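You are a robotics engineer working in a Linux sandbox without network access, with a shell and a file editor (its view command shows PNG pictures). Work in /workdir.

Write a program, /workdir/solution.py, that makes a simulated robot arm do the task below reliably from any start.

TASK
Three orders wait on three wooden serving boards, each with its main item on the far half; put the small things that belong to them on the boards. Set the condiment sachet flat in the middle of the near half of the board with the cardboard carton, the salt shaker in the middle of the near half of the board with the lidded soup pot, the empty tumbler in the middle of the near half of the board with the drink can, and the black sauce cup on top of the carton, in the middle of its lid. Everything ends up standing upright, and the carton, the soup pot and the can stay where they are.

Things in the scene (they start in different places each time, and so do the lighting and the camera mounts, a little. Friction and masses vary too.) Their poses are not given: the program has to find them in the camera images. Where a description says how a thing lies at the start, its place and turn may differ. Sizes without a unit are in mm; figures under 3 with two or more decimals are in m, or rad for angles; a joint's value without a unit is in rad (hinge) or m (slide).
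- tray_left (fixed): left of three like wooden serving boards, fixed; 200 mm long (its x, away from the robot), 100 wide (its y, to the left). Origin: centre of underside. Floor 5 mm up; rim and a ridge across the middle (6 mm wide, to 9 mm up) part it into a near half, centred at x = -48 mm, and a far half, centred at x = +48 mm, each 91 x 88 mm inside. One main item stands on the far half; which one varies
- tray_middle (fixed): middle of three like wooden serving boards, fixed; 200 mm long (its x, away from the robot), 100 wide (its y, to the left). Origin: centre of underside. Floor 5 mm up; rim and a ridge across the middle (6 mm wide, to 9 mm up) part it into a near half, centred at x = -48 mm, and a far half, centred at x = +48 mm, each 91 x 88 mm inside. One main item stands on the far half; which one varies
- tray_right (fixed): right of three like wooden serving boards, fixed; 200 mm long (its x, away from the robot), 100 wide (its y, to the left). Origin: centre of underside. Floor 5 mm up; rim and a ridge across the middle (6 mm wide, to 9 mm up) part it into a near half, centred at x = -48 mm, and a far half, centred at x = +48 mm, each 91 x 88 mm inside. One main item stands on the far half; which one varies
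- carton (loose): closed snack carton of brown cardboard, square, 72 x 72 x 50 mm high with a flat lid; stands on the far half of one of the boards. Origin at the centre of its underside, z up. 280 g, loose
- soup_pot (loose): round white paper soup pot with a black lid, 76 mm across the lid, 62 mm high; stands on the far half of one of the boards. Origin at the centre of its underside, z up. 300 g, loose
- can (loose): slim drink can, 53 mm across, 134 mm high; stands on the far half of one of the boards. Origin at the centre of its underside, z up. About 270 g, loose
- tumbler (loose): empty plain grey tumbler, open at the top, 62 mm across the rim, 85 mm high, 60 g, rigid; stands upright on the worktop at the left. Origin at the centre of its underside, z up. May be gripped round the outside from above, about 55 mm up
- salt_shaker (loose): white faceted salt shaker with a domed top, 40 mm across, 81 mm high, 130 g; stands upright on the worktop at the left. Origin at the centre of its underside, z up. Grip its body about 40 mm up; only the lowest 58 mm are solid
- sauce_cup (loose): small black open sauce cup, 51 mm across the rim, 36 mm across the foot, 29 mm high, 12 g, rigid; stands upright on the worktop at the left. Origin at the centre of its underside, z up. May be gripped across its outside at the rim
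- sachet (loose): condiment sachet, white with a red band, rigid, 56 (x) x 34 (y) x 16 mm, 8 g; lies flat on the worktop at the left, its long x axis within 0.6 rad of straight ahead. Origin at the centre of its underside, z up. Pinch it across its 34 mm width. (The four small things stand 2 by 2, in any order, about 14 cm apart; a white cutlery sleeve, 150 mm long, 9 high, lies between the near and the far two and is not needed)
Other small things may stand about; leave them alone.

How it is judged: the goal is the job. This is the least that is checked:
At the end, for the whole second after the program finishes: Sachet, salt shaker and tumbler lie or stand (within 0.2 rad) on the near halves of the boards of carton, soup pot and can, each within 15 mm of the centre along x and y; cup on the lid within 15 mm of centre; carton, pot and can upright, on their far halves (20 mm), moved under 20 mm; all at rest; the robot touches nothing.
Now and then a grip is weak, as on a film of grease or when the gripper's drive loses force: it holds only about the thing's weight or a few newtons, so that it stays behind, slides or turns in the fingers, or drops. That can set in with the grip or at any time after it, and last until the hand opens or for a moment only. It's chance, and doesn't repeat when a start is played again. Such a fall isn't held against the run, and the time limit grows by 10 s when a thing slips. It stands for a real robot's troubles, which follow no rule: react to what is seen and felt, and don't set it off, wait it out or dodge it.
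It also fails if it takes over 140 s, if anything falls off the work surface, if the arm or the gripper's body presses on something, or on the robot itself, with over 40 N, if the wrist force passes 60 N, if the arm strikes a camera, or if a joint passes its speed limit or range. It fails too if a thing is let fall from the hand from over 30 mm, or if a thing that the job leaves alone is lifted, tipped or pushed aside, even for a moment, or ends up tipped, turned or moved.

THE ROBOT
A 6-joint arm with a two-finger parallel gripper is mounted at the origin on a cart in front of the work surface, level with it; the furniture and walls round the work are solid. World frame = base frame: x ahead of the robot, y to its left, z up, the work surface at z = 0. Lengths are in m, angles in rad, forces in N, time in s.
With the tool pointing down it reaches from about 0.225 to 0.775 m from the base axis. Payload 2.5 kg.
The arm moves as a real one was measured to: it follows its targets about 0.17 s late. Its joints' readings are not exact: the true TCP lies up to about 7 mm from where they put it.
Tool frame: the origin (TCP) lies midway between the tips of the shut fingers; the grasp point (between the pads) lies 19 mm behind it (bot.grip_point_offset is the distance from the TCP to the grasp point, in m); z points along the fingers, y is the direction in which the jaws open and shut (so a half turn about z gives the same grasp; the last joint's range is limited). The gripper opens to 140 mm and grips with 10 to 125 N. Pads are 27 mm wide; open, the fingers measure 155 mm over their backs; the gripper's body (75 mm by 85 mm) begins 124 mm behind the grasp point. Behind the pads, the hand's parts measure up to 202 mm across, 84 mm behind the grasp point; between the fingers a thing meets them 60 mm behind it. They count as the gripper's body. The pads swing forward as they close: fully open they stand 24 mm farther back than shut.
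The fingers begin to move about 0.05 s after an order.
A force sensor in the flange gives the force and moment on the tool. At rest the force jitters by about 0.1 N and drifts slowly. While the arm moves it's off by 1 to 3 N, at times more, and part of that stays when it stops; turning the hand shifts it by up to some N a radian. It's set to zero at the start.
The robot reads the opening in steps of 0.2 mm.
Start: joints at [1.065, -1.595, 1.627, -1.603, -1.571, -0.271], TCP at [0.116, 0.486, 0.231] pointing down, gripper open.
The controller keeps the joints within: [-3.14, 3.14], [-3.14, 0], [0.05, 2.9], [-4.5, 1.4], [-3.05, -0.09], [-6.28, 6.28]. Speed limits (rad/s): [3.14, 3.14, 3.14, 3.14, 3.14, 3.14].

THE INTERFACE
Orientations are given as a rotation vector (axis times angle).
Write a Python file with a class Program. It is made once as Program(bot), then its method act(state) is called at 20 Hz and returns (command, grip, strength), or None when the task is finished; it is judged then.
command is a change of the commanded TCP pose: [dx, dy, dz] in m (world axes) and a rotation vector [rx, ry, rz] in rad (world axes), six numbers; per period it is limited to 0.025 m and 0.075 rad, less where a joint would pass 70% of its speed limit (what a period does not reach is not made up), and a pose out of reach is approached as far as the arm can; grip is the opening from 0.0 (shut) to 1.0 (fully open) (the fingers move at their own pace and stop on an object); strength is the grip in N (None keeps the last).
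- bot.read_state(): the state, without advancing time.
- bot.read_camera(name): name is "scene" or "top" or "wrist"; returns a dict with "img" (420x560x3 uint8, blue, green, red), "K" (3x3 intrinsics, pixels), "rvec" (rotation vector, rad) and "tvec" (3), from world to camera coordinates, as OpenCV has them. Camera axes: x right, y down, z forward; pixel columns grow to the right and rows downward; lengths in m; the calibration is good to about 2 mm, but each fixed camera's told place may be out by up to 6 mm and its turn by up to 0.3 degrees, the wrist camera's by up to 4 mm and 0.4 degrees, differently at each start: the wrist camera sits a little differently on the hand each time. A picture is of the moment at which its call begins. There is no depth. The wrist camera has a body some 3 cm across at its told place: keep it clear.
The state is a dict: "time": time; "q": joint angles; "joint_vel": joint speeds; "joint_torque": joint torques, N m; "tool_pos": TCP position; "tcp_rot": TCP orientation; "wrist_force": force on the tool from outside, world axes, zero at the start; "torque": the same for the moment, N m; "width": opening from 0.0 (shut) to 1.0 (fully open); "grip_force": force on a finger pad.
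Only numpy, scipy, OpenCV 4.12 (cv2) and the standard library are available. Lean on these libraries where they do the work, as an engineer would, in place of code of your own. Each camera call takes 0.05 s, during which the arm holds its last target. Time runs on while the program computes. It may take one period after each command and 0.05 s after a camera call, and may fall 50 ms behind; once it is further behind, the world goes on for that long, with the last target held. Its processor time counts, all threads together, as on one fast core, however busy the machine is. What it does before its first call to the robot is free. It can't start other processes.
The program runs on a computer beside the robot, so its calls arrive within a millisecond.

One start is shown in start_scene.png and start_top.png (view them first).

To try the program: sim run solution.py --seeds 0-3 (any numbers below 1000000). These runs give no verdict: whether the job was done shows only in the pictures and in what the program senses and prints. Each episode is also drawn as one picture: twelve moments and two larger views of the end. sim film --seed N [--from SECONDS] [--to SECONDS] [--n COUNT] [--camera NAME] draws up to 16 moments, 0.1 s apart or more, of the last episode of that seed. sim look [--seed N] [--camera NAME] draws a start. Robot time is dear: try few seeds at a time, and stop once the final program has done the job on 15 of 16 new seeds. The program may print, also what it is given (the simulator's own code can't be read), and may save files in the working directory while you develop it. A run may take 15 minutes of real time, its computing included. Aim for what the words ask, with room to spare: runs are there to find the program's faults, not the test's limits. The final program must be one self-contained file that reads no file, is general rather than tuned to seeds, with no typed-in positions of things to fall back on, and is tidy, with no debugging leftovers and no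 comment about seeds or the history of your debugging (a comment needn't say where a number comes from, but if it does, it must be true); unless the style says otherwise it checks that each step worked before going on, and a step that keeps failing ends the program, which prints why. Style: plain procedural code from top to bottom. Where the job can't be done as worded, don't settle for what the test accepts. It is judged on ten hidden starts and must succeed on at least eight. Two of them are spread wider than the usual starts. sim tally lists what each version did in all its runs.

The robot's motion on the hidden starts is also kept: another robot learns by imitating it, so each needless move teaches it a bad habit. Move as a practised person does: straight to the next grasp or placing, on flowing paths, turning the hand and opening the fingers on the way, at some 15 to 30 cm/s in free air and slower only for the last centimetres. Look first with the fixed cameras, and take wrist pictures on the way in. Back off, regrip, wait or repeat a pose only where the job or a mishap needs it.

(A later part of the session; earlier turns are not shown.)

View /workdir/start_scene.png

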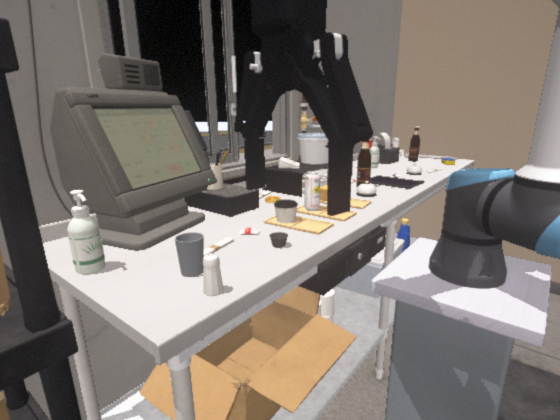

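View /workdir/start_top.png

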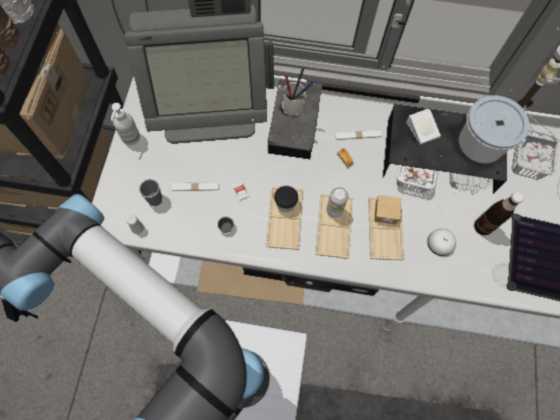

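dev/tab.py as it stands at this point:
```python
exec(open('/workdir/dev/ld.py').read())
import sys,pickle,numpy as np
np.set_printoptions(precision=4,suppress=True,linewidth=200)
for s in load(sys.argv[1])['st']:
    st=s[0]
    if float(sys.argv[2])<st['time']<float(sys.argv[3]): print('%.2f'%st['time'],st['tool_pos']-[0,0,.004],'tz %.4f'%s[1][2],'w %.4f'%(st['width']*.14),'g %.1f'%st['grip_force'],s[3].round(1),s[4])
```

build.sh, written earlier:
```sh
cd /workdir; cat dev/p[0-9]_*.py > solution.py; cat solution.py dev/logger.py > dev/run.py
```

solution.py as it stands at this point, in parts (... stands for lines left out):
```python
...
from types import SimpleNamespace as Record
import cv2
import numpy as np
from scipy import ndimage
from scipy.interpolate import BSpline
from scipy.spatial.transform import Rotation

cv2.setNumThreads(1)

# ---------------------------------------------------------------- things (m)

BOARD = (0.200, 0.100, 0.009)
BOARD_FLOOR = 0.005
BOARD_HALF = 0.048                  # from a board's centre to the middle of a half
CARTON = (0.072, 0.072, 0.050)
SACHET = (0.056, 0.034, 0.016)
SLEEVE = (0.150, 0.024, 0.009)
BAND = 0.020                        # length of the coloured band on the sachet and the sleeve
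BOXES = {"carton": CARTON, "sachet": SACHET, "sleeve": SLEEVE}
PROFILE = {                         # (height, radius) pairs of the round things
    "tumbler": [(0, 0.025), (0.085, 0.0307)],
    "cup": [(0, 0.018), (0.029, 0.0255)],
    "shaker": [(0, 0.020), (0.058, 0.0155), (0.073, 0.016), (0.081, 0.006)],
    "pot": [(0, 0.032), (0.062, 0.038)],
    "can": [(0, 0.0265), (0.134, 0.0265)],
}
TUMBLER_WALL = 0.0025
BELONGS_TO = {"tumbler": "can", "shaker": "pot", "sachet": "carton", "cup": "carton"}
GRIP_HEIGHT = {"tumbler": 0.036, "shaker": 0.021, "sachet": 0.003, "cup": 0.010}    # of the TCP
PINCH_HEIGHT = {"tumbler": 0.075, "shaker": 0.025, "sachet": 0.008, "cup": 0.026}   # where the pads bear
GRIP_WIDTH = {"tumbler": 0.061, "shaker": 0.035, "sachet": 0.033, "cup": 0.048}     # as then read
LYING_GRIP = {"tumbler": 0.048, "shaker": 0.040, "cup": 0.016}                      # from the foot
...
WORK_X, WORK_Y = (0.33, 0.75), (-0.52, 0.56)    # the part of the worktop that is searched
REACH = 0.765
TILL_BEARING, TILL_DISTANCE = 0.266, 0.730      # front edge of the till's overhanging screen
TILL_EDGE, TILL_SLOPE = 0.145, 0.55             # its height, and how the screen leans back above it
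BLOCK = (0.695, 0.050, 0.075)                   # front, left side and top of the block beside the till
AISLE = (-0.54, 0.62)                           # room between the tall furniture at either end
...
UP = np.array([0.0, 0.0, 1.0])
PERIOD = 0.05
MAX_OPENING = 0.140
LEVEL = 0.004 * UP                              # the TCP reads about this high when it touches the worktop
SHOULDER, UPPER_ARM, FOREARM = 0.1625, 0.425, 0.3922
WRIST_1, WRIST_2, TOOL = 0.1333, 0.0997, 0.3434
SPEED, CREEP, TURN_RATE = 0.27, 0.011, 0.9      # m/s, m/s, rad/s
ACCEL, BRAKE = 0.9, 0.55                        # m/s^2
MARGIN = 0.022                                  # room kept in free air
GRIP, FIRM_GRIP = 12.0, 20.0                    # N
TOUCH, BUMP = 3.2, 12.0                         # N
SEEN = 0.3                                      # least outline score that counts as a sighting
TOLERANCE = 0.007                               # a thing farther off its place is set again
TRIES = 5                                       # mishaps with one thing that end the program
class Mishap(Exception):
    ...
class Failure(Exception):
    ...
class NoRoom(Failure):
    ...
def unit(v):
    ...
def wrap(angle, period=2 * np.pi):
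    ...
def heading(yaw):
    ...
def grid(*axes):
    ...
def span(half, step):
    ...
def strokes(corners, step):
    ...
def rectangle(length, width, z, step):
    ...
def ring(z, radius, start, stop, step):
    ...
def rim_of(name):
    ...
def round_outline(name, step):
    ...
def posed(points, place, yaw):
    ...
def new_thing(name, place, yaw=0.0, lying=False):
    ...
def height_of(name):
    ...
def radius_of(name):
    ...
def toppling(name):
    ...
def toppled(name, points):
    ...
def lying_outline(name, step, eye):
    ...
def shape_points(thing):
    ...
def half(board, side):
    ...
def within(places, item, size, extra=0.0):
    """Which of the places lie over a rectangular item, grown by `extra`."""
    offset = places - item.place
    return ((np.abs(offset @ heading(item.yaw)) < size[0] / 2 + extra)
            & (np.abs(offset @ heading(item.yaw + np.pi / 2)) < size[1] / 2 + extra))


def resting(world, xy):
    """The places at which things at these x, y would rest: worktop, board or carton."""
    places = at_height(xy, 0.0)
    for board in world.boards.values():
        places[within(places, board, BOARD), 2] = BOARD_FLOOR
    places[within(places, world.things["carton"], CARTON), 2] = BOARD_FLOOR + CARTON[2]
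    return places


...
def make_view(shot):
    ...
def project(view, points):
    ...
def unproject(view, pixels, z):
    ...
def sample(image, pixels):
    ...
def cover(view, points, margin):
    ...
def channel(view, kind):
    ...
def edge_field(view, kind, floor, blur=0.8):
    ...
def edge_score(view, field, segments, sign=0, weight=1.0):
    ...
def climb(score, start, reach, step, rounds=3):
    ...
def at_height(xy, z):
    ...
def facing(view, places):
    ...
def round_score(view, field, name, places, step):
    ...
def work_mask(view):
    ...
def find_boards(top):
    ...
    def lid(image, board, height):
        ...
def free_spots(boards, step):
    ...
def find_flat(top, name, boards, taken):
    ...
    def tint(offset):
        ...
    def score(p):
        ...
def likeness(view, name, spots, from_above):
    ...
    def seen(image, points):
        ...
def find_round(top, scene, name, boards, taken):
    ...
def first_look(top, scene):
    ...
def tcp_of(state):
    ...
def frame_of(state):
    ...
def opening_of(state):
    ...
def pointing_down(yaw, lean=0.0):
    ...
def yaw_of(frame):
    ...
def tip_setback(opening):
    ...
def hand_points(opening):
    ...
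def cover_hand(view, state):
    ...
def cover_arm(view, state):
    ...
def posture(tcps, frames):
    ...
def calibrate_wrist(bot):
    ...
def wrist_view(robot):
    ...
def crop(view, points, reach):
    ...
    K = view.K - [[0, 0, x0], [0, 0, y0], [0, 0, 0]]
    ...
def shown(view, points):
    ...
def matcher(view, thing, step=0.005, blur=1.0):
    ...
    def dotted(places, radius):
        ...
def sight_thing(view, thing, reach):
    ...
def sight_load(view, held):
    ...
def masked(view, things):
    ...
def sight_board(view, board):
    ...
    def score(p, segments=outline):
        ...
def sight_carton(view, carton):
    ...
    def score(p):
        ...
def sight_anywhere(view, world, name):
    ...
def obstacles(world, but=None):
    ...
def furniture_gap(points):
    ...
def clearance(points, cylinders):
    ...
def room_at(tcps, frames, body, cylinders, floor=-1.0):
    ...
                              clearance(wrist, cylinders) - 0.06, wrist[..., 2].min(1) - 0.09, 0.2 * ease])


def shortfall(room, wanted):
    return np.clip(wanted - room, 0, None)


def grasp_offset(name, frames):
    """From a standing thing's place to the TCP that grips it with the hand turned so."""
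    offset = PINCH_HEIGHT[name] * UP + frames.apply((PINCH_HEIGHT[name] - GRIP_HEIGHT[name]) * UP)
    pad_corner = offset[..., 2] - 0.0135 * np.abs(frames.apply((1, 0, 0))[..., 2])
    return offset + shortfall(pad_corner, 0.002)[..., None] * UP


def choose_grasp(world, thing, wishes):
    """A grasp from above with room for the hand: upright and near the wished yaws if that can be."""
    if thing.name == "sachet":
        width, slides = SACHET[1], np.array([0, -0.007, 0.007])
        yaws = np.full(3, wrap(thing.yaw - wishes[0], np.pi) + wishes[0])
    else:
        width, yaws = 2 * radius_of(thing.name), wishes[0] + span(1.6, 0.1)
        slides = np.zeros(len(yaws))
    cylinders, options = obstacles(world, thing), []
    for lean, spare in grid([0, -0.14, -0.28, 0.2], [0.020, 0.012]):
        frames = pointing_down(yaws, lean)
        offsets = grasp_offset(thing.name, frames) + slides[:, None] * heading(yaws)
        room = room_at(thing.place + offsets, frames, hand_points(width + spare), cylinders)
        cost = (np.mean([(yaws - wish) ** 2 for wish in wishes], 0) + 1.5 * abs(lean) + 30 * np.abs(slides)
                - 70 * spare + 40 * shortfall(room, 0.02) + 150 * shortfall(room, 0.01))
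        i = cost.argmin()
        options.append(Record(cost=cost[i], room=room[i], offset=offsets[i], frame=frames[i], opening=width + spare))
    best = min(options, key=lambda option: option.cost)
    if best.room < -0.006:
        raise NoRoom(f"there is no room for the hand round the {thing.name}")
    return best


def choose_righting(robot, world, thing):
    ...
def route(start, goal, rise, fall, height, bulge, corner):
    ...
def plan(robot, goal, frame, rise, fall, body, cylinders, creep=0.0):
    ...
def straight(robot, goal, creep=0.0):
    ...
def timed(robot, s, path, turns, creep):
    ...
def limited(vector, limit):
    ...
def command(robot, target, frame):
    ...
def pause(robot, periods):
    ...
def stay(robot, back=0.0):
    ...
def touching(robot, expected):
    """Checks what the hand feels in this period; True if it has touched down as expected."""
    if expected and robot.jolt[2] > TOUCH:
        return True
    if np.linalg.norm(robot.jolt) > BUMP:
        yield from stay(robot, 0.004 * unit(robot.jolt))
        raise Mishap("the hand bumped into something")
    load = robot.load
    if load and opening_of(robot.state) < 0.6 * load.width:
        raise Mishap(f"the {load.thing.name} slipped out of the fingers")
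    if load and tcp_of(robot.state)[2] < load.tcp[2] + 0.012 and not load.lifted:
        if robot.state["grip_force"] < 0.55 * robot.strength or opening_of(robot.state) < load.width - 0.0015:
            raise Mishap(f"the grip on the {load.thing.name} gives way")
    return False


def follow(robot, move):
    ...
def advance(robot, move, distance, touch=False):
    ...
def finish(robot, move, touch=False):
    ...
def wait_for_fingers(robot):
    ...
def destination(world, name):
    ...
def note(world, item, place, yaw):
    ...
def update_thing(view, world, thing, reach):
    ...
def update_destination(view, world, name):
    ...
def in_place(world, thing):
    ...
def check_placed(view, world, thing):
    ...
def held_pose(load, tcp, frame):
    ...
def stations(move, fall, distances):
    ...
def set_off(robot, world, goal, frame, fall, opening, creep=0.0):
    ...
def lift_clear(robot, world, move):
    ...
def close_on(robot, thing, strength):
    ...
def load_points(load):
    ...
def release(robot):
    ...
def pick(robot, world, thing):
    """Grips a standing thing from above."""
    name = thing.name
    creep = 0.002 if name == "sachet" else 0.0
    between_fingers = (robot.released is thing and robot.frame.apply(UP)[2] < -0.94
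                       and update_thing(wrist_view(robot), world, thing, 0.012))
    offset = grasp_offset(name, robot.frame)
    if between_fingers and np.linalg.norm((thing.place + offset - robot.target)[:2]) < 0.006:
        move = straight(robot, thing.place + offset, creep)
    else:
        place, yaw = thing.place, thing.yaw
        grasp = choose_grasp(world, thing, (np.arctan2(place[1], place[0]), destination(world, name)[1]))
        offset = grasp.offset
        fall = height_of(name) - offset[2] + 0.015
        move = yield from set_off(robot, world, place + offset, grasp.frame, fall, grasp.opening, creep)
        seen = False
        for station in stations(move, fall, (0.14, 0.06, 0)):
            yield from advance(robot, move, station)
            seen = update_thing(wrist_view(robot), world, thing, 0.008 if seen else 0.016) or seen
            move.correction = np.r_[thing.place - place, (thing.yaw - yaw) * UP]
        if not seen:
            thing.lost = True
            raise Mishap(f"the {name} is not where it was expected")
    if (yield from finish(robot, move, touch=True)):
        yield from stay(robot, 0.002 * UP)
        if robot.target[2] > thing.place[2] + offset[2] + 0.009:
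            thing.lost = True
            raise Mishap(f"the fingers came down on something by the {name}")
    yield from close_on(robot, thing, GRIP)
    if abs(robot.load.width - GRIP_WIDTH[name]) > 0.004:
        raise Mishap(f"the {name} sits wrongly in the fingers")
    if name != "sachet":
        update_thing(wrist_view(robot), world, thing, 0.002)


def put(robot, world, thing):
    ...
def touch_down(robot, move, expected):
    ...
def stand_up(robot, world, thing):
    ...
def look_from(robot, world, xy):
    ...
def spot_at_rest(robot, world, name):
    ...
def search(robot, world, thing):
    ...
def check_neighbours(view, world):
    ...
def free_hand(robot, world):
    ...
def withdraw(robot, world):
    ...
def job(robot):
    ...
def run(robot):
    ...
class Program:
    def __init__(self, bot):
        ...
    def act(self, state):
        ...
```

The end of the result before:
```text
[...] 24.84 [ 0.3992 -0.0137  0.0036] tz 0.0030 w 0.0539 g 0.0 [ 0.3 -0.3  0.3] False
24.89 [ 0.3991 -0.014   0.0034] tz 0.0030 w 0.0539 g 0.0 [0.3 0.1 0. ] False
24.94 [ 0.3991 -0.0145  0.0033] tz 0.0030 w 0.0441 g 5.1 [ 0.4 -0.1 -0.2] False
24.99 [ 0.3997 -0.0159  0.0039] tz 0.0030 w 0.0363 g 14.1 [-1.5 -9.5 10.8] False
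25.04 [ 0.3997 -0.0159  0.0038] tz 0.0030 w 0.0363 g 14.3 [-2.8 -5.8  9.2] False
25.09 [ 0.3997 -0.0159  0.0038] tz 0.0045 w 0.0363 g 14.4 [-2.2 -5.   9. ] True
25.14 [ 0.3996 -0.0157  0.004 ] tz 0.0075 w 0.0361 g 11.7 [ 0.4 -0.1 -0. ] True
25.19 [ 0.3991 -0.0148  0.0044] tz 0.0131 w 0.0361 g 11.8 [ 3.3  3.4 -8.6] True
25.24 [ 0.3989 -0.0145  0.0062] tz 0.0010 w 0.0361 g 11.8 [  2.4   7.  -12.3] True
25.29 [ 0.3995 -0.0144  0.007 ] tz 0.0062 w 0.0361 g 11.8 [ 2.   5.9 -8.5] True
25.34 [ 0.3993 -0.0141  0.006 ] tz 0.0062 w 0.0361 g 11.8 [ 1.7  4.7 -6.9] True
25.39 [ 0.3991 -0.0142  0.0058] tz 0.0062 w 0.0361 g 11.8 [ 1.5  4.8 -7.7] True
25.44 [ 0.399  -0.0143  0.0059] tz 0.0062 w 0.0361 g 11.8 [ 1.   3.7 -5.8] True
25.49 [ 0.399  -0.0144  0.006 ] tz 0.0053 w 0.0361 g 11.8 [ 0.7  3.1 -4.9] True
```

```bash
cd /workdir && python3 dev/tab.py data/run_9742716619.pkl 22.5 25.6; python3 dev/tab.py data/run_9742716619.pkl 39 41;  T0=19 T1=60 python3 dev/show.py data/run_9742716619.pkl | tail -60; sim tally | tail -3
```

View /workdir/m.png

```text
22.55 [0.5522 0.0063 0.0096] tz 0.0047 w 0.0540 g 0.0 [-0.  -0.3  0.4] False
22.60 [0.5522 0.0064 0.0075] tz 0.0047 w 0.0540 g 0.0 [-0.2 -0.3  0.1] False
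22.65 [0.5522 0.0065 0.0062] tz 0.0047 w 0.0540 g 0.0 [-0.2 -0.3  0.4] False
22.70 [0.5523 0.0065 0.0055] tz 0.0047 w 0.0540 g 0.6 [-0.2 -0.1  0.1] False
22.75 [0.5523 0.0064 0.0052] tz 0.0047 w 0.0540 g 2.4 [-0.4 -0.6  0.9] False
22.80 [0.553  0.0054 0.0056] tz 0.0047 w 0.0443 g 6.2 [-1.2  0.3  4.9] False
22.85 [0.5536 0.0054 0.006 ] tz 0.0047 w 0.0357 g 12.2 [  3.3 -13.5  11.7] False
22.90 [0.5537 0.0058 0.0061] tz 0.0047 w 0.0352 g 11.7 [ 1.8  2.8 13.8] False
22.95 [0.5537 0.0058 0.0061] tz 0.0047 w 0.0352 g 11.7 [ 2.1 -0.4 11.1] False
23.00 [0.5537 0.0058 0.0061] tz 0.0062 w 0.0352 g 11.7 [ 1.5 -0.6  9.7] True
23.05 [0.5536 0.0062 0.0063] tz 0.0092 w 0.0340 g 11.1 [ 0.4 -0.2  0.2] True
23.10 [0.5534 0.0066 0.0068] tz 0.0148 w 0.0333 g 12.2 [ 0.2  3.4 -3. ] True
23.15 [0.5525 0.0066 0.0082] tz 0.0030 w 0.0333 g 11.7 [  0.7   3.8 -14.2] True
23.20 [0.5529 0.0067 0.0088] tz 0.0082 w 0.0333 g 11.7 [ -3.    1.5 -13.6] True
23.25 [0.5529 0.0068 0.0079] tz 0.0082 w 0.0333 g 11.7 [ -1.9   0.7 -10.5] True
23.30 [0.5526 0.0068 0.0077] tz 0.0082 w 0.0333 g 11.7 [ -1.9   1.1 -10.4] True
23.35 [0.5526 0.0067 0.0079] tz 0.0082 w 0.0333 g 11.7 [-1.9  0.4 -8.6] True
23.40 [0.5526 0.0066 0.008 ] tz 0.0073 w 0.0333 g 11.7 [-1.7  0.6 -7.5] True
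23.45 [0.5526 0.0066 0.0079] tz 0.0067 w 0.0333 g 11.7 [ 0.6 -0.2  0.6] True
23.50 [0.5528 0.0065 0.0076] tz 0.0063 w 0.0333 g 11.7 [ 0.1 -0.2  0.3] True
23.55 [0.553  0.0064 0.0072] tz 0.0061 w 0.0333 g 11.8 [0.1 0.5 0.5] True
23.60 [0.5531 0.0064 0.0068] tz 0.0061 w 0.0333 g 14.4 [-0.3  1.5  0.6] True
23.65 [0.5532 0.0063 0.0067] tz 0.0068 w 0.0333 g 16.4 [-2.2  2.4  5.5] False
23.70 [0.5534 0.0063 0.0066] tz 0.0068 w 0.0433 g 0.0 [-3.5  2.8  8.1] False
23.75 [0.5533 0.0062 0.0066] tz 0.0068 w 0.0510 g 0.0 [ 1.3 -0.9 -2. ] False
23.80 [0.5533 0.0062 0.0067] tz 0.0068 w 0.0513 g 0.0 [ 1.1 -1.  -1.6] False
23.90 [0.5532 0.0063 0.0068] tz 0.0084 w 0.0513 g 0.0 [ 1.  -0.9 -1.5] False
23.95 [0.5531 0.0063 0.0071] tz 0.0114 w 0.0513 g 0.0 [-0.   0.2 -0.2] False
24.00 [0.553  0.0064 0.008 ] tz 0.0170 w 0.0513 g 0.0 [-0.1  0.  -0.1] False
24.05 [0.5529 0.0064 0.01  ] tz 0.0246 w 0.0513 g 0.0 [-0.1 -0.2 -0.1] False
24.10 [0.5529 0.0064 0.0137] tz 0.0326 w 0.0513 g 0.0 [-0.4  0.3 -1.3] False
24.15 [0.5529 0.0064 0.019 ] tz 0.0406 w 0.0513 g 0.0 [-0.4 -0.6 -0.2] False
24.20 [0.553  0.0063 0.0255] tz 0.0507 w 0.0513 g 0.0 [-0.7 -0.4 -0.2] False
24.25 [0.5531 0.0063 0.0329] tz 0.0557 w 0.0513 g 0.0 [-0.5 -0.1 -0.4] False
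24.30 [0.5532 0.0063 0.0406] tz 0.0594 w 0.0539 g 0.0 [-0.3  0.7  0.1] False
24.35 [0.5533 0.0063 0.0473] tz 0.0606 w 0.0540 g 0.0 [-0.2 -0.   1.1] False
24.40 [0.5532 0.0063 0.0525] tz 0.0579 w 0.0540 g 0.0 [0.3 0.  1. ] False
24.45 [0.5528 0.0063 0.0556] tz 0.0530 w 0.0540 g 0.0 [0.2 0.5 0.9] False
24.50 [0.5525 0.0063 0.0561] tz 0.0457 w 0.0540 g 0.0 [0.2 0.5 1.6] False
24.55 [0.5521 0.0063 0.0541] tz 0.0377 w 0.0540 g 0.0 [-0.3  0.4  1.2] False
24.60 [0.5519 0.0063 0.0499] tz 0.0258 w 0.0540 g 0.0 [-0.2  0.   0.9] False
24.70 [0.5514 0.0064 0.0367] tz 0.0159 w 0.0540 g 0.0 [ 0.3 -0.2  0.9] False
24.75 [0.5514 0.0063 0.0305] tz 0.0111 w 0.0540 g 0.0 [-0.6  0.2 -1.7] False
24.80 [0.5514 0.0063 0.0241] tz 0.0076 w 0.0540 g 0.0 [0.5 0.5 0.1] False
24.85 [0.5514 0.0062 0.0183] tz 0.0059 w 0.0540 g 0.0 [-0.5  0.3 -0.6] False
24.90 [0.5513 0.0062 0.0137] tz 0.0047 w 0.0540 g 0.0 [ 0.4  0.4 -0.5] False
24.95 [0.5513 0.0062 0.0102] tz 0.0047 w 0.0540 g 0.0 [ 0.5 -0.3 -0.9] False
25.00 [0.5514 0.0061 0.0079] tz 0.0047 w 0.0540 g 0.0 [-0.1 -0.2 -0.5] False
25.05 [0.5514 0.0061 0.0064] tz 0.0047 w 0.0540 g 0.0 [ 0.2 -0.1 -0.8] False
25.10 [0.5514 0.0061 0.0057] tz 0.0047 w 0.0540 g 1.9 [-0.1 -0.2 -0.3] False
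25.15 [0.5515 0.006  0.0054] tz 0.0077 w 0.0540 g 3.6 [-0.6 -0.2  4. ] False
25.20 [0.5515 0.006  0.0057] tz 0.0077 w 0.0540 g 1.2 [-1.9  0.5  7.2] False
25.25 [0.5517 0.0057 0.0064] tz 0.0077 w 0.0441 g 1.7 [-0.7  0.1  1.3] False
25.30 [0.5519 0.0059 0.0072] tz 0.0077 w 0.0332 g 16.7 [ 1.8 -3.8  1.4] False
25.35 [0.5518 0.0062 0.0074] tz 0.0077 w 0.0332 g 15.0 [0.  8.1 4.5] False
25.40 [0.5516 0.0062 0.0075] tz 0.0092 w 0.0332 g 14.9 [ 1.1 -0.  -2.1] True
25.45 [0.5515 0.0062 0.0078] tz 0.0122 w 0.0332 g 14.7 [-0.1 -0.2 -0.5] True
25.50 [0.5513 0.0062 0.0087] tz 0.0178 w 0.0332 g 14.7 [-1.1 -0.2 -1.1] True
25.55 [0.5512 0.0062 0.0108] tz 0.0257 w 0.0332 g 14.7 [-0.6 -0.6 -1.4] True
39.05 [0.5434 0.2411 0.0173] tz 0.0142 w 0.0691 g 0.0 [-0.   0.3 -0.2] False
39.10 [0.5434 0.2411 0.0161] tz 0.0137 w 0.0691 g 0.0 [-0.1  0.6  0.4] False
39.15 [0.5434 0.2411 0.0152] tz 0.0131 w 0.0691 g 0.0 [-0.   0.1  0.5] False
39.20 [0.5435 0.2411 0.0145] tz 0.0126 w 0.0691 g 0.0 [-0.6  0.5  0.4] False
39.25 [0.5435 0.2411 0.0138] tz 0.0120 w 0.0691 g 0.0 [-0.5 -0.   0.4] False
39.30 [0.5435 0.2411 0.0133] tz 0.0117 w 0.0691 g 0.0 [-0.3  0.2  0.2] False
39.35 [0.5435 0.2411 0.0127] tz 0.0115 w 0.0691 g 0.0 [0.2 0.1 0.1] False
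39.40 [0.5435 0.2411 0.0123] tz 0.0112 w 0.0691 g 0.0 [-0.  -0.3  0.4] False
39.45 [0.5435 0.2411 0.0119] tz 0.0109 w 0.0691 g 0.0 [0.4 0.2 0.3] False
39.50 [0.5435 0.2411 0.0115] tz 0.0106 w 0.0691 g 0.0 [ 0.1 -0.4 -0.1] False
39.55 [0.5435 0.2411 0.0113] tz 0.0104 w 0.0691 g 0.0 [ 0.3 -0.2 -0. ] False
39.60 [0.5435 0.2411 0.011 ] tz 0.0101 w 0.0691 g 0.0 [0.2 0.2 0.2] False
39.65 [0.5435 0.2411 0.0107] tz 0.0100 w 0.0691 g 0.0 [ 0.1  0.2 -0. ] False
39.70 [0.5435 0.2411 0.0104] tz 0.0100 w 0.0691 g 0.0 [ 0.2 -0.   0.4] False
39.75 [0.5435 0.2411 0.0102] tz 0.0100 w 0.0592 g 0.0 [-0.4 -0.1  0.2] False
39.80 [0.5435 0.2411 0.0101] tz 0.0100 w 0.0484 g 19.4 [-0.2  0.  -0. ] False
39.85 [0.5436 0.2411 0.0102] tz 0.0100 w 0.0482 g 19.6 [ 0.6 -0.4  5.3] False
39.98 [0.5436 0.2411 0.0102] tz 0.0115 w 0.0482 g 19.8 [-0.3 -0.4  2.2] True
40.02 [0.5435 0.2411 0.0103] tz 0.0145 w 0.0486 g 15.4 [ 0.2  0.6 -2.3] True
40.08 [0.5434 0.2411 0.0112] tz 0.0201 w 0.0498 g 2.7 [ 0.1  0.5 -3.2] True
40.12 [0.5433 0.2411 0.0131] tz 0.0112 w 0.0482 g 20.3 [ 0.3  0.2 -3.1] True
40.17 [0.5437 0.2412 0.0144] tz 0.0112 w 0.0482 g 20.3 [-0.3  0.3 -1.9] True
40.23 [0.5436 0.2412 0.0137] tz 0.0112 w 0.0482 g 20.3 [ 0.1  0.3 -0.6] True
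40.27 [0.5434 0.2411 0.0127] tz 0.0112 w 0.0482 g 20.3 [-0.2  0.5 -2.3] True
40.33 [0.5433 0.2411 0.012 ] tz 0.0106 w 0.0482 g 20.3 [-0.   0.3 -1.7] True
40.38 [0.5434 0.2411 0.0115] tz 0.0102 w 0.0482 g 20.3 [-0.   0.2  0.3] True
40.42 [0.5435 0.2411 0.0111] tz 0.0102 w 0.0482 g 20.4 [ 0.3 -0.2  1.2] True
40.48 [0.5436 0.2411 0.0108] tz 0.0111 w 0.0482 g 20.4 [ 0.  -0.1  1.9] False
40.52 [0.5435 0.2411 0.0107] tz 0.0111 w 0.0581 g 0.0 [ 0.3 -0.3  2. ] False
40.58 [0.5435 0.2411 0.0108] tz 0.0111 w 0.0658 g 0.0 [-0.1 -0.  -0.6] False
40.62 [0.5435 0.2411 0.0109] tz 0.0111 w 0.0662 g 0.0 [ 0.1  0.  -0.2] False
40.67 [0.5435 0.2411 0.011 ] tz 0.0127 w 0.0662 g 0.0 [-0.4 -0.2 -0.2] False
40.73 [0.5434 0.2411 0.0113] tz 0.0157 w 0.0662 g 0.0 [ 0.2  0.5 -0.3] False
40.77 [0.5433 0.2411 0.0122] tz 0.0213 w 0.0662 g 0.0 [ 0.3  0.1 -0.3] False
40.83 [0.5433 0.2411 0.0143] tz 0.0291 w 0.0662 g 0.0 [ 0.2 -0.1 -0.7] False
40.88 [0.5432 0.241  0.0181] tz 0.0380 w 0.0662 g 0.0 [ 0.3  0.2 -1. ] False
40.92 [0.5433 0.241  0.0235] tz 0.0468 w 0.0662 g 0.0 [ 0.2 -0.1 -0.9] False
40.98 [0.5434 0.2411 0.0304] tz 0.0556 w 0.0662 g 0.0 [ 0.2  0.3 -0.3] False
19.45 sight_load sachet [0.5438 0.015  0.1001] 0.320 score 0.00 cpu 0.000 eye [0.61 0.03 0.33]
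21.15 sight_anywhere sachet [0.546  0.0042 0.    ] 0.178 score 0.63 cpu 0.068 eye [ 0.58 -0.02  0.39]
21.35 sight_anywhere sachet [0.546  0.0042 0.    ] 3.319 score 0.63 cpu 0.064 eye [ 0.58 -0.02  0.39]
21.35 sight_board board [ 0.4697 -0.2392  0.    ] 0.129 score 0.78 cpu 0.016 eye [ 0.58 -0.02  0.39]
21.95 sight_thing sachet [0.5465 0.005  0.    ] 3.319 score 0.58 cpu 0.012 eye [ 0.62 -0.    0.34]
22.20 sight_thing sachet [0.5465 0.0055 0.    ] 3.319 score 0.54 cpu 0.008 eye [0.65 0.02 0.27]
23.80 sight_thing sachet [0.5452 0.0055 0.    ] 3.295 score 0.60 cpu 0.004 eye [0.66 0.02 0.21]
24.60 sight_thing sachet [0.5457 0.0052 0.    ] 3.295 score 0.57 cpu 0.012 eye [0.66 0.02 0.26]
25.65 sight_load sachet [0.545  0.0051 0.0128] 3.295 score 0.00 cpu 0.000 eye [0.66 0.02 0.23]
26.65 sight_load sachet [0.5027 0.0028 0.2095] 3.289 score 0.00 cpu 0.000 eye [0.62 0.02 0.42]
27.25 sight_load sachet [ 0.3967 -0.0912  0.2262] 3.279 score 0.00 cpu 0.000 eye [ 0.51 -0.08  0.44]
27.85 sight_load sachet [ 0.404  -0.2204  0.1957] 3.271 score 0.00 cpu 0.000 eye [ 0.52 -0.21  0.41]
27.85 sight_carton carton [ 0.5173 -0.233   0.005 ] 0.129 score 0.00 cpu 0.000 eye [ 0.52 -0.21  0.41]
27.85 sight_board board [ 0.4701 -0.2407  0.    ] 0.129 score 0.74 cpu 0.012 eye [ 0.52 -0.21  0.41]
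28.30 sight_load sachet [ 0.4198 -0.2436  0.1071] 3.270 score 0.00 cpu 0.000 eye [ 0.53 -0.23  0.32]
28.30 sight_carton carton [ 0.5157 -0.2345  0.005 ] 0.225 score 0.39 cpu 0.012 eye [ 0.53 -0.23  0.32]
28.30 sight_board board [ 0.4699 -0.2392  0.    ] 0.129 score 0.77 cpu 0.016 eye [ 0.53 -0.23  0.32]
28.60 sight_load sachet [ 0.4223 -0.2459  0.0458] 3.270 score 0.00 cpu 0.000 eye [ 0.54 -0.24  0.26]
28.60 sight_carton carton [ 0.5165 -0.2353  0.005 ] 0.225 score 0.35 cpu 0.016 eye [ 0.54 -0.24  0.26]
28.60 sight_board board [ 0.4698 -0.2385  0.    ] 0.129 score 0.74 cpu 0.016 eye [ 0.54 -0.24  0.26]
29.85 sight_carton carton [ 0.5165 -0.2341  0.005 ] 0.225 score 0.47 cpu 0.012 eye [ 0.54 -0.23  0.23]
29.85 sight_board board [ 0.4666 -0.2385  0.    ] 0.129 score 0.73 cpu 0.016 eye [ 0.54 -0.23  0.23]
29.85 sight_thing sachet [ 0.421  -0.2449  0.005 ] 0.129 score 0.60 cpu 0.007 eye [ 0.54 -0.23  0.23]
32.00 sight_thing cup [0.4962 0.3899 0.    ] 0.000 score 0.61 cpu 0.012 eye [0.58 0.27 0.32]
32.30 sight_thing cup [0.495  0.3907 0.    ] 0.000 score 0.54 cpu 0.008 eye [0.57 0.35 0.32]
32.60 sight_thing cup [0.4954 0.3879 0.    ] 0.000 score 0.68 cpu 0.004 eye [0.56 0.41 0.29]
33.40 sight_thing cup [0.495  0.3879 0.    ] 0.000 score 0.51 cpu 0.004 eye [0.56 0.41 0.23]
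33.75 sight_load cup [0.4947 0.3877 0.0113] -0.000 score 1.00 cpu 0.000 eye [0.56 0.41 0.25]
36.30 sight_anywhere cup [0.5478 0.2409 0.    ] 5.997 score 0.54 cpu 0.128 eye [0.54 0.23 0.39]
36.50 sight_anywhere cup [0.5476 0.2404 0.    ] 5.985 score 0.54 cpu 0.120 eye [0.54 0.23 0.39]
37.65 sight_thing cup [0.5476 0.2404 0.    ] 5.985 score 0.69 cpu 0.008 eye [0.54 0.23 0.39]
37.65 sight_thing cup [0.5456 0.2404 0.    ] 5.961 score 0.71 cpu 0.006 eye [0.63 0.22 0.39]
37.65 sight_thing cup [0.5451 0.2348 0.    ] 9.127 score 0.34 cpu 0.004 eye [0.54 0.23 0.39]
37.65 sight_thing cup [0.5516 0.2341 0.    ] 9.027 score 0.29 cpu 0.008 eye [0.63 0.22 0.39]
37.65 sight_carton carton [ 0.5165 -0.2341  0.005 ] 0.225 score 0.00 cpu 0.004 eye [0.63 0.22 0.39]
37.65 sight_board board [ 0.4666 -0.2385  0.    ] 0.129 score 0.00 cpu 0.000 eye [0.63 0.22 0.39]
42.33 sight_anywhere cup [0.5481 0.2387 0.    ] 5.945 score 0.54 cpu 0.120 eye [0.58 0.24 0.39]
42.52 sight_anywhere cup [0.5479 0.2387 0.    ] 5.945 score 0.56 cpu 0.116 eye [0.58 0.24 0.39]
43.42 sight_thing cup [0.5479 0.2387 0.    ] 5.945 score 0.71 cpu 0.004 eye [0.58 0.24 0.39]
43.42 sight_thing cup [0.5487 0.2387 0.    ] 5.961 score 0.70 cpu 0.004 eye [0.54 0.25 0.39]
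43.42 sight_thing cup [0.5464 0.2455 0.    ] 9.059 score 0.27 cpu 0.008 eye [0.58 0.24 0.39]
43.42 sight_thing cup [0.5476 0.2355 0.    ] 9.127 score 0.30 cpu 0.004 eye [0.54 0.25 0.39]
43.42 sight_carton carton [ 0.5165 -0.2341  0.005 ] 0.225 score 0.00 cpu 0.000 eye [0.54 0.25 0.39]
43.42 sight_board board [ 0.4666 -0.2385  0.    ] 0.129 score 0.00 cpu 0.000 eye [0.54 0.25 0.39]
52.64 sight_anywhere cup [ 0.511  -0.2354  0.055 ] 0.000 score 0.64 cpu 0.095 eye [ 0.55 -0.24  0.39]
52.84 sight_anywhere cup [ 0.511 -0.235  0.055] 0.000 score 0.64 cpu 0.109 eye [ 0.55 -0.24  0.39]
52.84 sight_carton carton [ 0.5165 -0.2349  0.005 ] 0.225 score 0.49 cpu 0.015 eye [ 0.55 -0.24  0.39]
52.84 sight_board board [ 0.469  -0.2393  0.    ] 0.129 score 0.79 cpu 0.016 eye [ 0.55 -0.24  0.39]
52.84 sight_thing sachet [ 0.4222 -0.2457  0.005 ] 0.129 score 0.58 cpu 0.008 eye [ 0.55 -0.24  0.39]
version 10, dev/run.py: 8 runs, on seeds 200-207; peak wrist force 24 N, highest fall 0 mm, largest shift of a thing to be left alone 0 mm
version 11, dev/run_drop.py: 2 runs, on seeds 60-61; peak wrist force 21 N, highest fall 93 mm, largest shift of a thing to be left alone 13 mm
The program as it stands hasn't run.
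```

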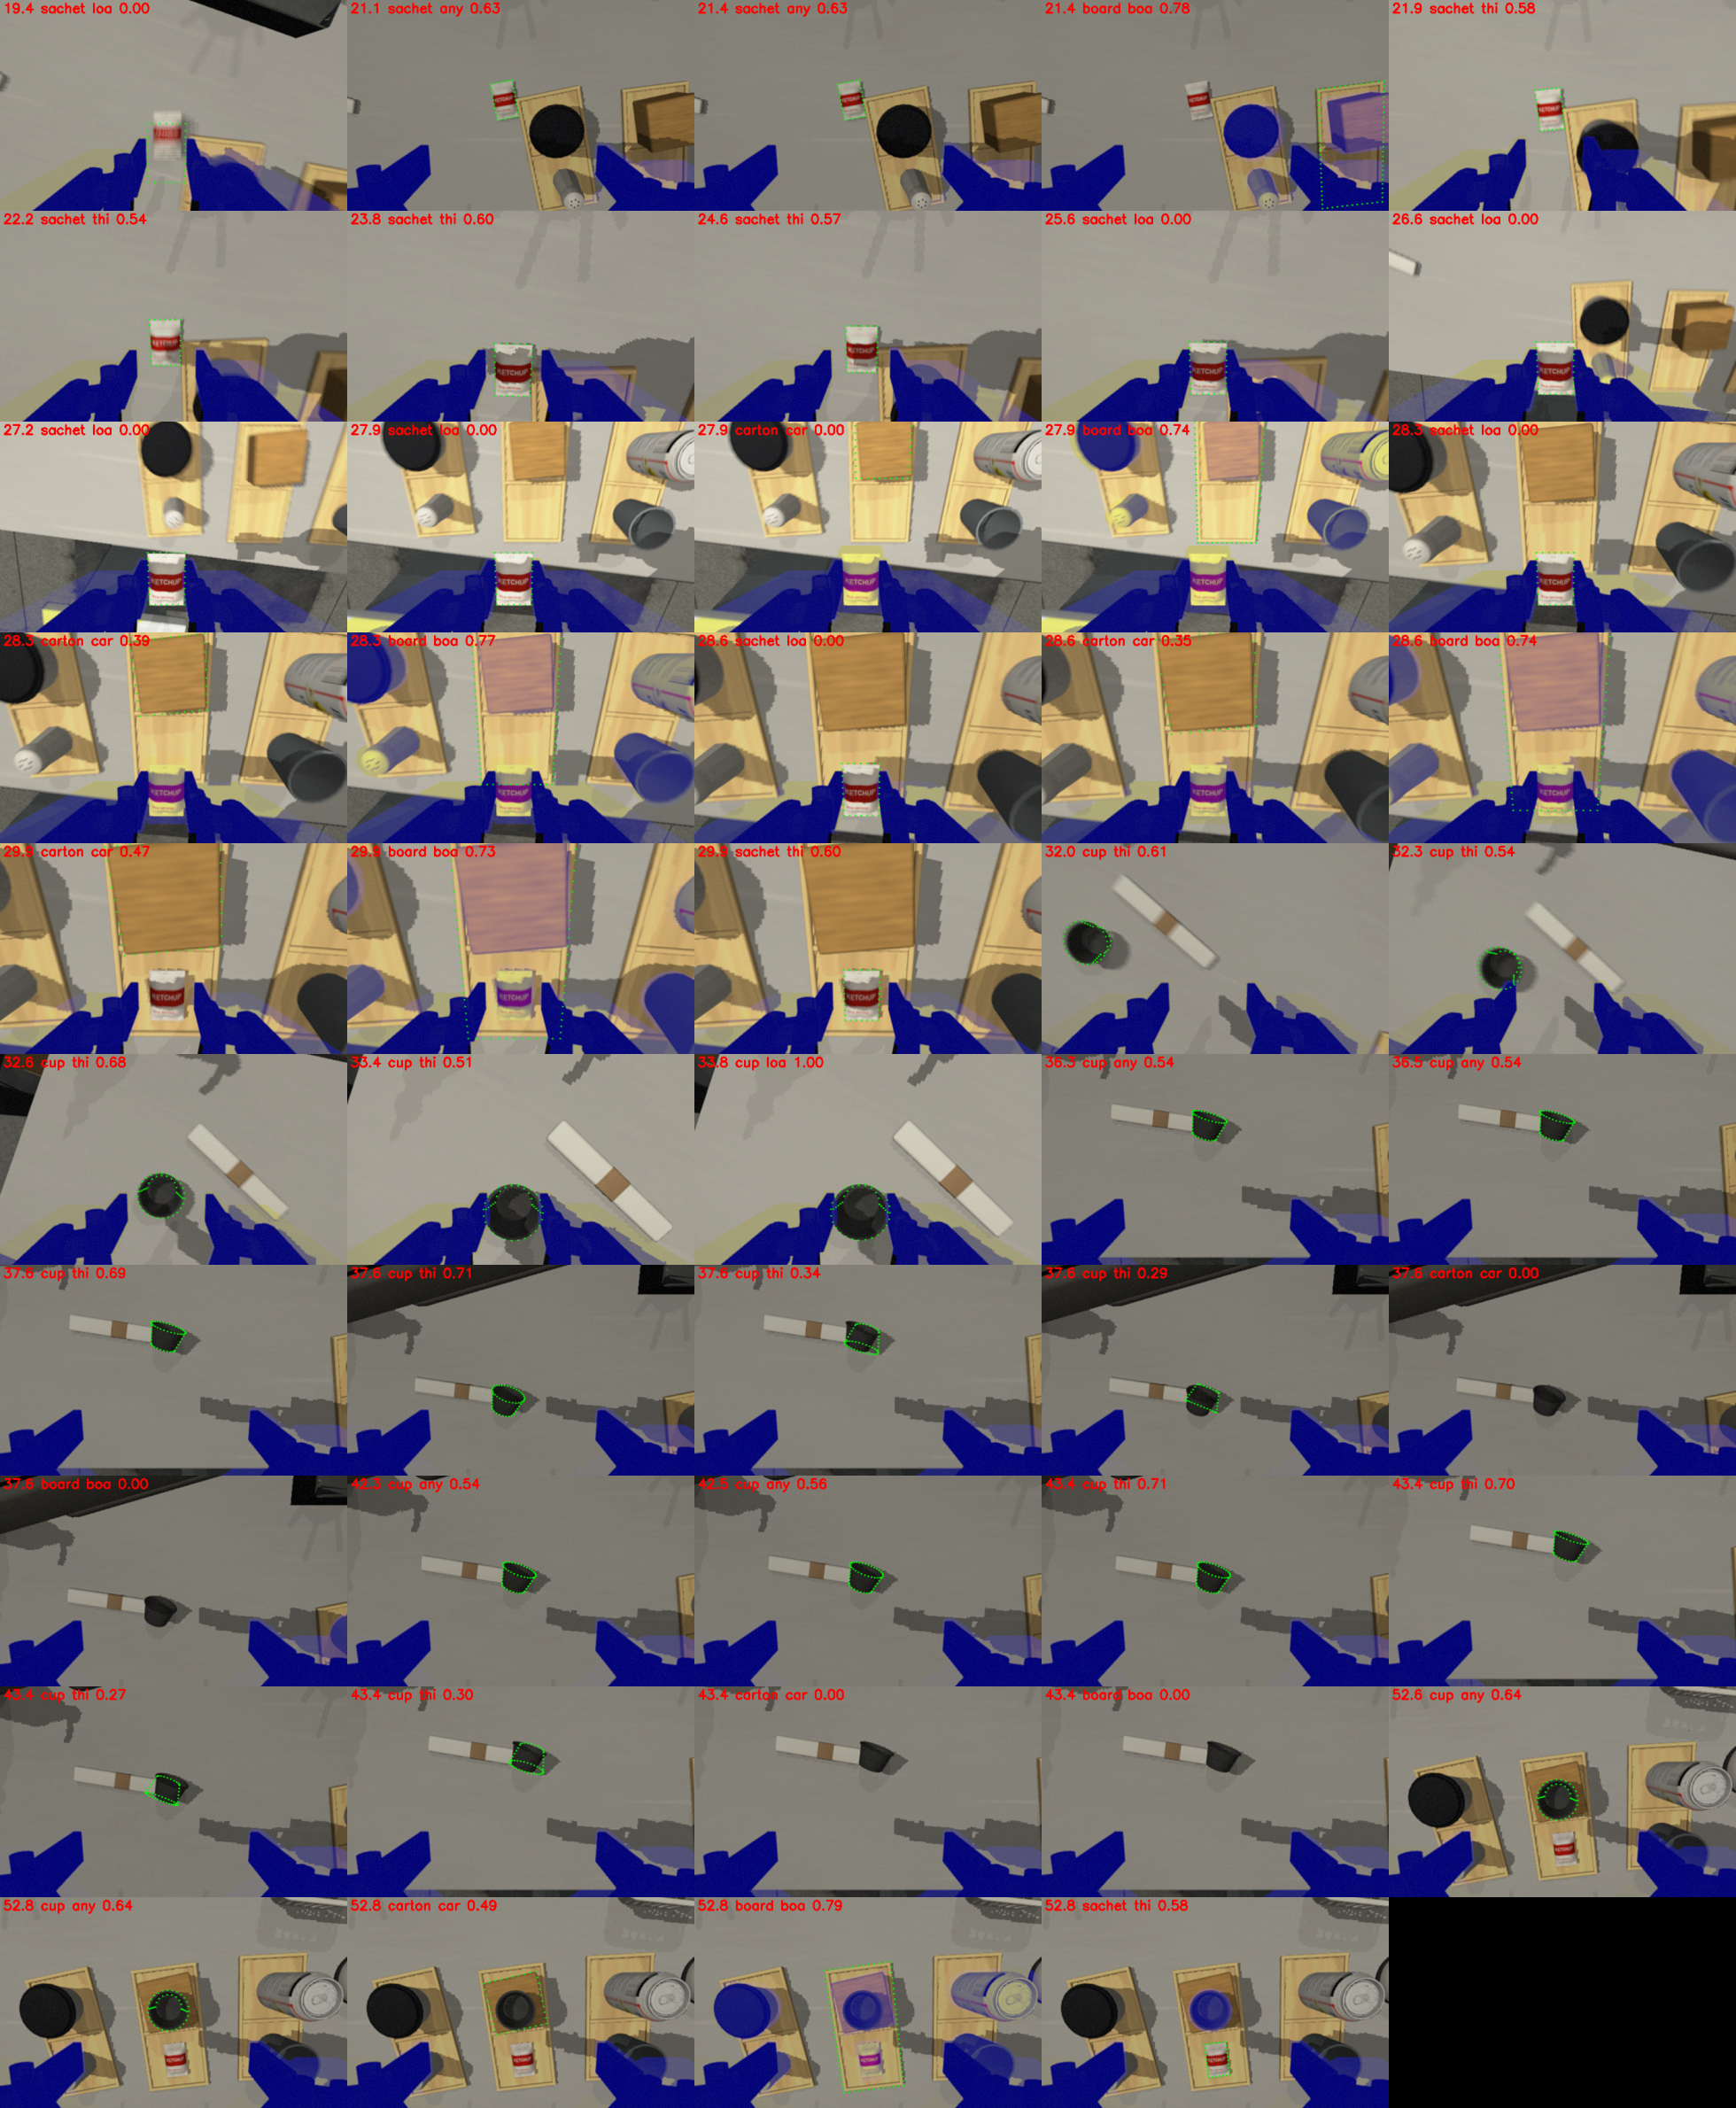

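```bash
cd /workdir && python3 - <<'E'
exec(open('/workdir/dev/ed.py').read())
sub(P1,"""BOARD_HALF = 0.048 ""","""BOARD_INSIDE = (0.091, 0.088)       # of each half
BOARD_HALF = 0.048 """)
sub(P1,'''def resting(world, xy):''','''def over_rim(world, places):
    """Whether any of the places lies over the rim or the ridge of a board."""
    for board in world.boards.values():
        near, far = (within(places - side * BOARD_HALF * heading(board.yaw), board, BOARD_INSIDE) for side in (-1, 1))
        if np.any(within(places, board, BOARD) & ~near & ~far):
            return True
    return False


def resting(world, xy):''')
between(P3,"def grasp_offset(name, frames):","def choose_grasp(",'''def grasp_offset(world, thing, frames):
    """From a standing thing's place to the TCP that grips it with the hand turned so."""
    pinch = PINCH_HEIGHT[thing.name]
    offset = pinch * UP + frames.apply((pinch - GRIP_HEIGHT[thing.name]) * UP)
    # The corners of the pads stay above the support, and above a rim that they would close across.
    pad_corner = offset[..., 2] - 0.0135 * np.abs(frames.apply((1, 0, 0))[..., 2])
    sweep = posed(grid([-0.0135, 0.0135], span(0.034, 0.002), [0]), thing.place, thing.yaw)[0]
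    lowest = max(0.002, BOARD[2] - thing.place[2]) if over_rim(world, sweep) else 0.002
    return offset + shortfall(pad_corner, lowest)[..., None] * UP


''')
sub(P3,"grasp_offset(thing.name, frames)","grasp_offset(world, thing, frames)")
sub(P4,"grasp_offset(name, robot.frame)","grasp_offset(world, thing, robot.frame)")
sub(P3,"""    if np.linalg.norm(robot.jolt) > BUMP:
""","""    growing = np.linalg.norm(robot.state["wrist_force"]) > np.linalg.norm(robot.force)
    if growing and np.linalg.norm(robot.jolt) > BUMP:
""")
E
sh dev/build.sh; grep -n -A14 "^def grasp_offset" solution.py; grep -n -B1 -A3 "^def choose_grasp" solution.py; awk 'length>118' solution.py; time python3 dev/dry.py 2>&1 | tail -12; cat dev/dry.py | head -60
```

```text
775:def grasp_offset(world, thing, frames):
776-    """From a standing thing's place to the TCP that grips it with the hand turned so."""
777-    pinch = PINCH_HEIGHT[thing.name]
778-    offset = pinch * UP + frames.apply((pinch - GRIP_HEIGHT[thing.name]) * UP)
779-    # The corners of the pads stay above the support, and above a rim that they would close across.
780-    pad_corner = offset[..., 2] - 0.0135 * np.abs(frames.apply((1, 0, 0))[..., 2])
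781-    sweep = posed(grid([-0.0135, 0.0135], span(0.034, 0.002), [0]), thing.place, thing.yaw)[0]
782-    lowest = max(0.002, BOARD[2] - thing.place[2]) if over_rim(world, sweep) else 0.002
783-    return offset + shortfall(pad_corner, lowest)[..., None] * UP
784-
785-
786-def choose_grasp(world, thing, wishes):
787-    """A grasp from above with room for the hand: upright and near the wished yaws if that can be."""
788-    if thing.name == "sachet":
789-        width, slides = SACHET[1], np.array([0, -0.007, 0.007])
785-
786:def choose_grasp(world, thing, wishes):
787-    """A grasp from above with room for the hand: upright and near the wished yaws if that can be."""
788-    if thing.name == "sachet":
789-        width, slides = SACHET[1], np.array([0, -0.007, 0.007])
36 | tum y 0.05 o81 l0 r 13, 39 h23,9 | sha y 0.34 o60 l0 r 26, 49 h13,7 | sac y-0.70 o54 l0 r 16, 42 h11,6 | cup y 0.25 o71 l-0 r 78,  8 h7,11 T22 cpu0.03
37 | sha y 0.43 o60 l0 r 38, 49 h23,7 | tum y 0.38 o81 l0 r 67, 39 h13,9 | sac y 0.24 o54 l0 r 15, 35 h11,13 | cup y 0.20 o71 l0 r 92,  8 h12,14 T26 cpu0.07
38 | sha y 0.17 o60 l0 r 21, 49 h23,7 | tum y 0.14 o81 l0 r 32, 39 h13,9 | sac y 0.29 o54 l0 r 70, 42 h12,13 | cup y 0.32 o71 l0 r 78,  8 h7,14 T26 cpu0.05
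39 | sha y 0.29 o60 l0 r 32, 49 h23,7 | tum y 0.17 o81 l0 r 34, 39 h13,9 | sac y-0.26 o54 l0 r 38, 42 h11,6 | cup y 0.29 o71 l1 r  8,  6 h7,11 T22 cpu0.03
40 | sha y 0.30 o60 l0 r 34, 49 h23,10 | tum y 0.24 o81 l0 r 45, 39 h13,9 | sac y 0.10 o54 l-0 r 86, 42 h11,6 | cup y-0.13 o71 l0 r 15,  8 h7,11 T22 cpu0.02
41 | sha y 0.63 o60 l0 r 20, 49 h23,7 | tum y 0.39 o81 l-0 r 48, 39 h13,9 | sac y-0.05 o54 l0 r 36, 42 h11,13 | cup y 0.32 o71 l-0 r 86,  8 h12,14 T26 cpu0.05
42 | tum y 0.47 o81 l0 r 48, 39 h23,9 | sha y 0.09 o60 l-0 r 20, 49 h13,7 | sac y-0.27 o54 l0 r 17, 42 h11,13 | cup y 0.45 o71 l0 r 81,  8 h12,14 T25 cpu0.06
43 | sha y 0.22 o60 l0 r 16, 49 h23,7 | tum y 0.15 o81 l0 r 34, 39 h13,9 | sac y-0.08 o54 l-0 r  9, 48 h11,13 | cup y 0.34 o71 l0 r 55,  8 h12,14 T26 cpu0.06
44 | sha y 0.30 o60 l0 r 57, 49 h23,7 | tum y 0.33 o81 l0 r 45, 39 h13,9 | sac y 0.66 o54 l0 r 62, 42 h11,13 | cup y 0.50 o71 l-0 r 49,  8 h12,11 T26 cpu0.10
45 | sha y 0.12 o60 l-0 r 20, 49 h23,7 | tum y 0.21 o81 l0 r 22, 39 h13,9 | sac y-0.65 o54 l0 r 15, 35 h11,6 | cup y 0.36 o71 l-0 r 36,  8 h7,14 T25 cpu0.04
46 | tum y 0.39 o81 l-0 r 37, 39 h23,9 | sha y 0.96 o60 l-0 r 12, 49 h13,8 | sac y-0.55 o54 l3 r 20, 41 h11,13 | cup y 0.14 o71 l-0 r 58,  8 h12,11 T25 cpu0.07
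47 | tum y 0.24 o81 l0 r 25, 39 h23,11 | sha y 0.25 o60 l0 r 27, 49 h13,7 | sac y 0.48 o54 l0 r 40, 42 h11,6 | cup y 0.22 o71 l-0 r 27,  8 h7,14 T22 cpu0.05
import sys,pickle,time
exec(open('solution.py').read())
np.set_printoptions(precision=3,suppress=True,linewidth=200)
for i in range(48):
    d=pickle.load(open(f'data/start_{i}.pkl','rb'));st=d['state']
    top,scene=make_view(d['top']),make_view(d['scene']);cover_arm(top,st);cover_hand(scene,st)
    if i==0: cv2.imwrite('m.png',np.hstack([top.img*(.5+.5*top.free[...,None]),scene.img*(.5+.5*scene.free[...,None])]))
    w=first_look(top,scene);r=Record(target=tcp_of(st),frame=frame_of(st),rise=0.,opening=.14)
    tall = sorted(["tumbler", "shaker"], key=lambda name: w.boards[BELONGS_TO[name]].place[1]);out=f'{i:2d}';T=0;cpu=0
    for n in tall+['sachet','cup']:
      try:
        t=w.things[n];tcp=t.place+GRIP_HEIGHT[n]*UP;c=time.process_time()
        G=choose_grasp(w,t,(np.arctan2(tcp[1],tcp[0]),destination(w,n)[1]));tcp=t.place+G.offset;op=G.opening;room=G.room;yaw=yaw_of(G.frame);lean=np.arcsin(G.frame.apply((1,0,0))[2])
        m=plan(r,tcp,G.frame,r.rise,height_of(n)-GRIP_HEIGHT[n]+.015,np.vstack([hand_points(op),hand_points(r.opening)]),obstacles(w));T+=m.times[-1];cpu=max(cpu,time.process_time()-c)
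        r.target,r.frame=tcp,G.frame;load=Record(thing=t,tcp=tcp,frame=r.frame);c=time.process_time()
        spot,sy=destination(w,n);F=Rotation.from_rotvec((sy-yaw)*UP)*G.frame;g=spot-held_pose(load,np.zeros(3),F).place-.006*UP
        m2=plan(r,g,F,.025,.022,np.vstack([hand_points(GRIP_WIDTH[n]),load_points(load)]),obstacles(w,t),.008);T+=m2.times[-1];cpu=max(cpu,time.process_time()-c)
        r2=room_at(g,F,hand_points(GRIP_WIDTH[n]+.018),obstacles(w,t))[0]
        out+=f' | {n[:3]} y{yaw:5.2f} o{op*1000:.0f} l{lean*10:.0f} r{room*1000:3.0f},{r2*1000:3.0f} h{m.path[:,2].max()*100:.0f},{m2.path[:,2].max()*100:.0f}'
        t.place,t.yaw=spot,sy;r.target,r.frame=g,F;r.rise=height_of(n)-GRIP_HEIGHT[n]+.008;r.opening=GRIP_WIDTH[n]+.018
      except Failure as e: out+=f' FAIL {n} {e}'
    print(out,'T%.0f cpu%.2f'%(T,cpu))

real	0m53.946s
user	0m51.872s
sys	0m2.491s
```

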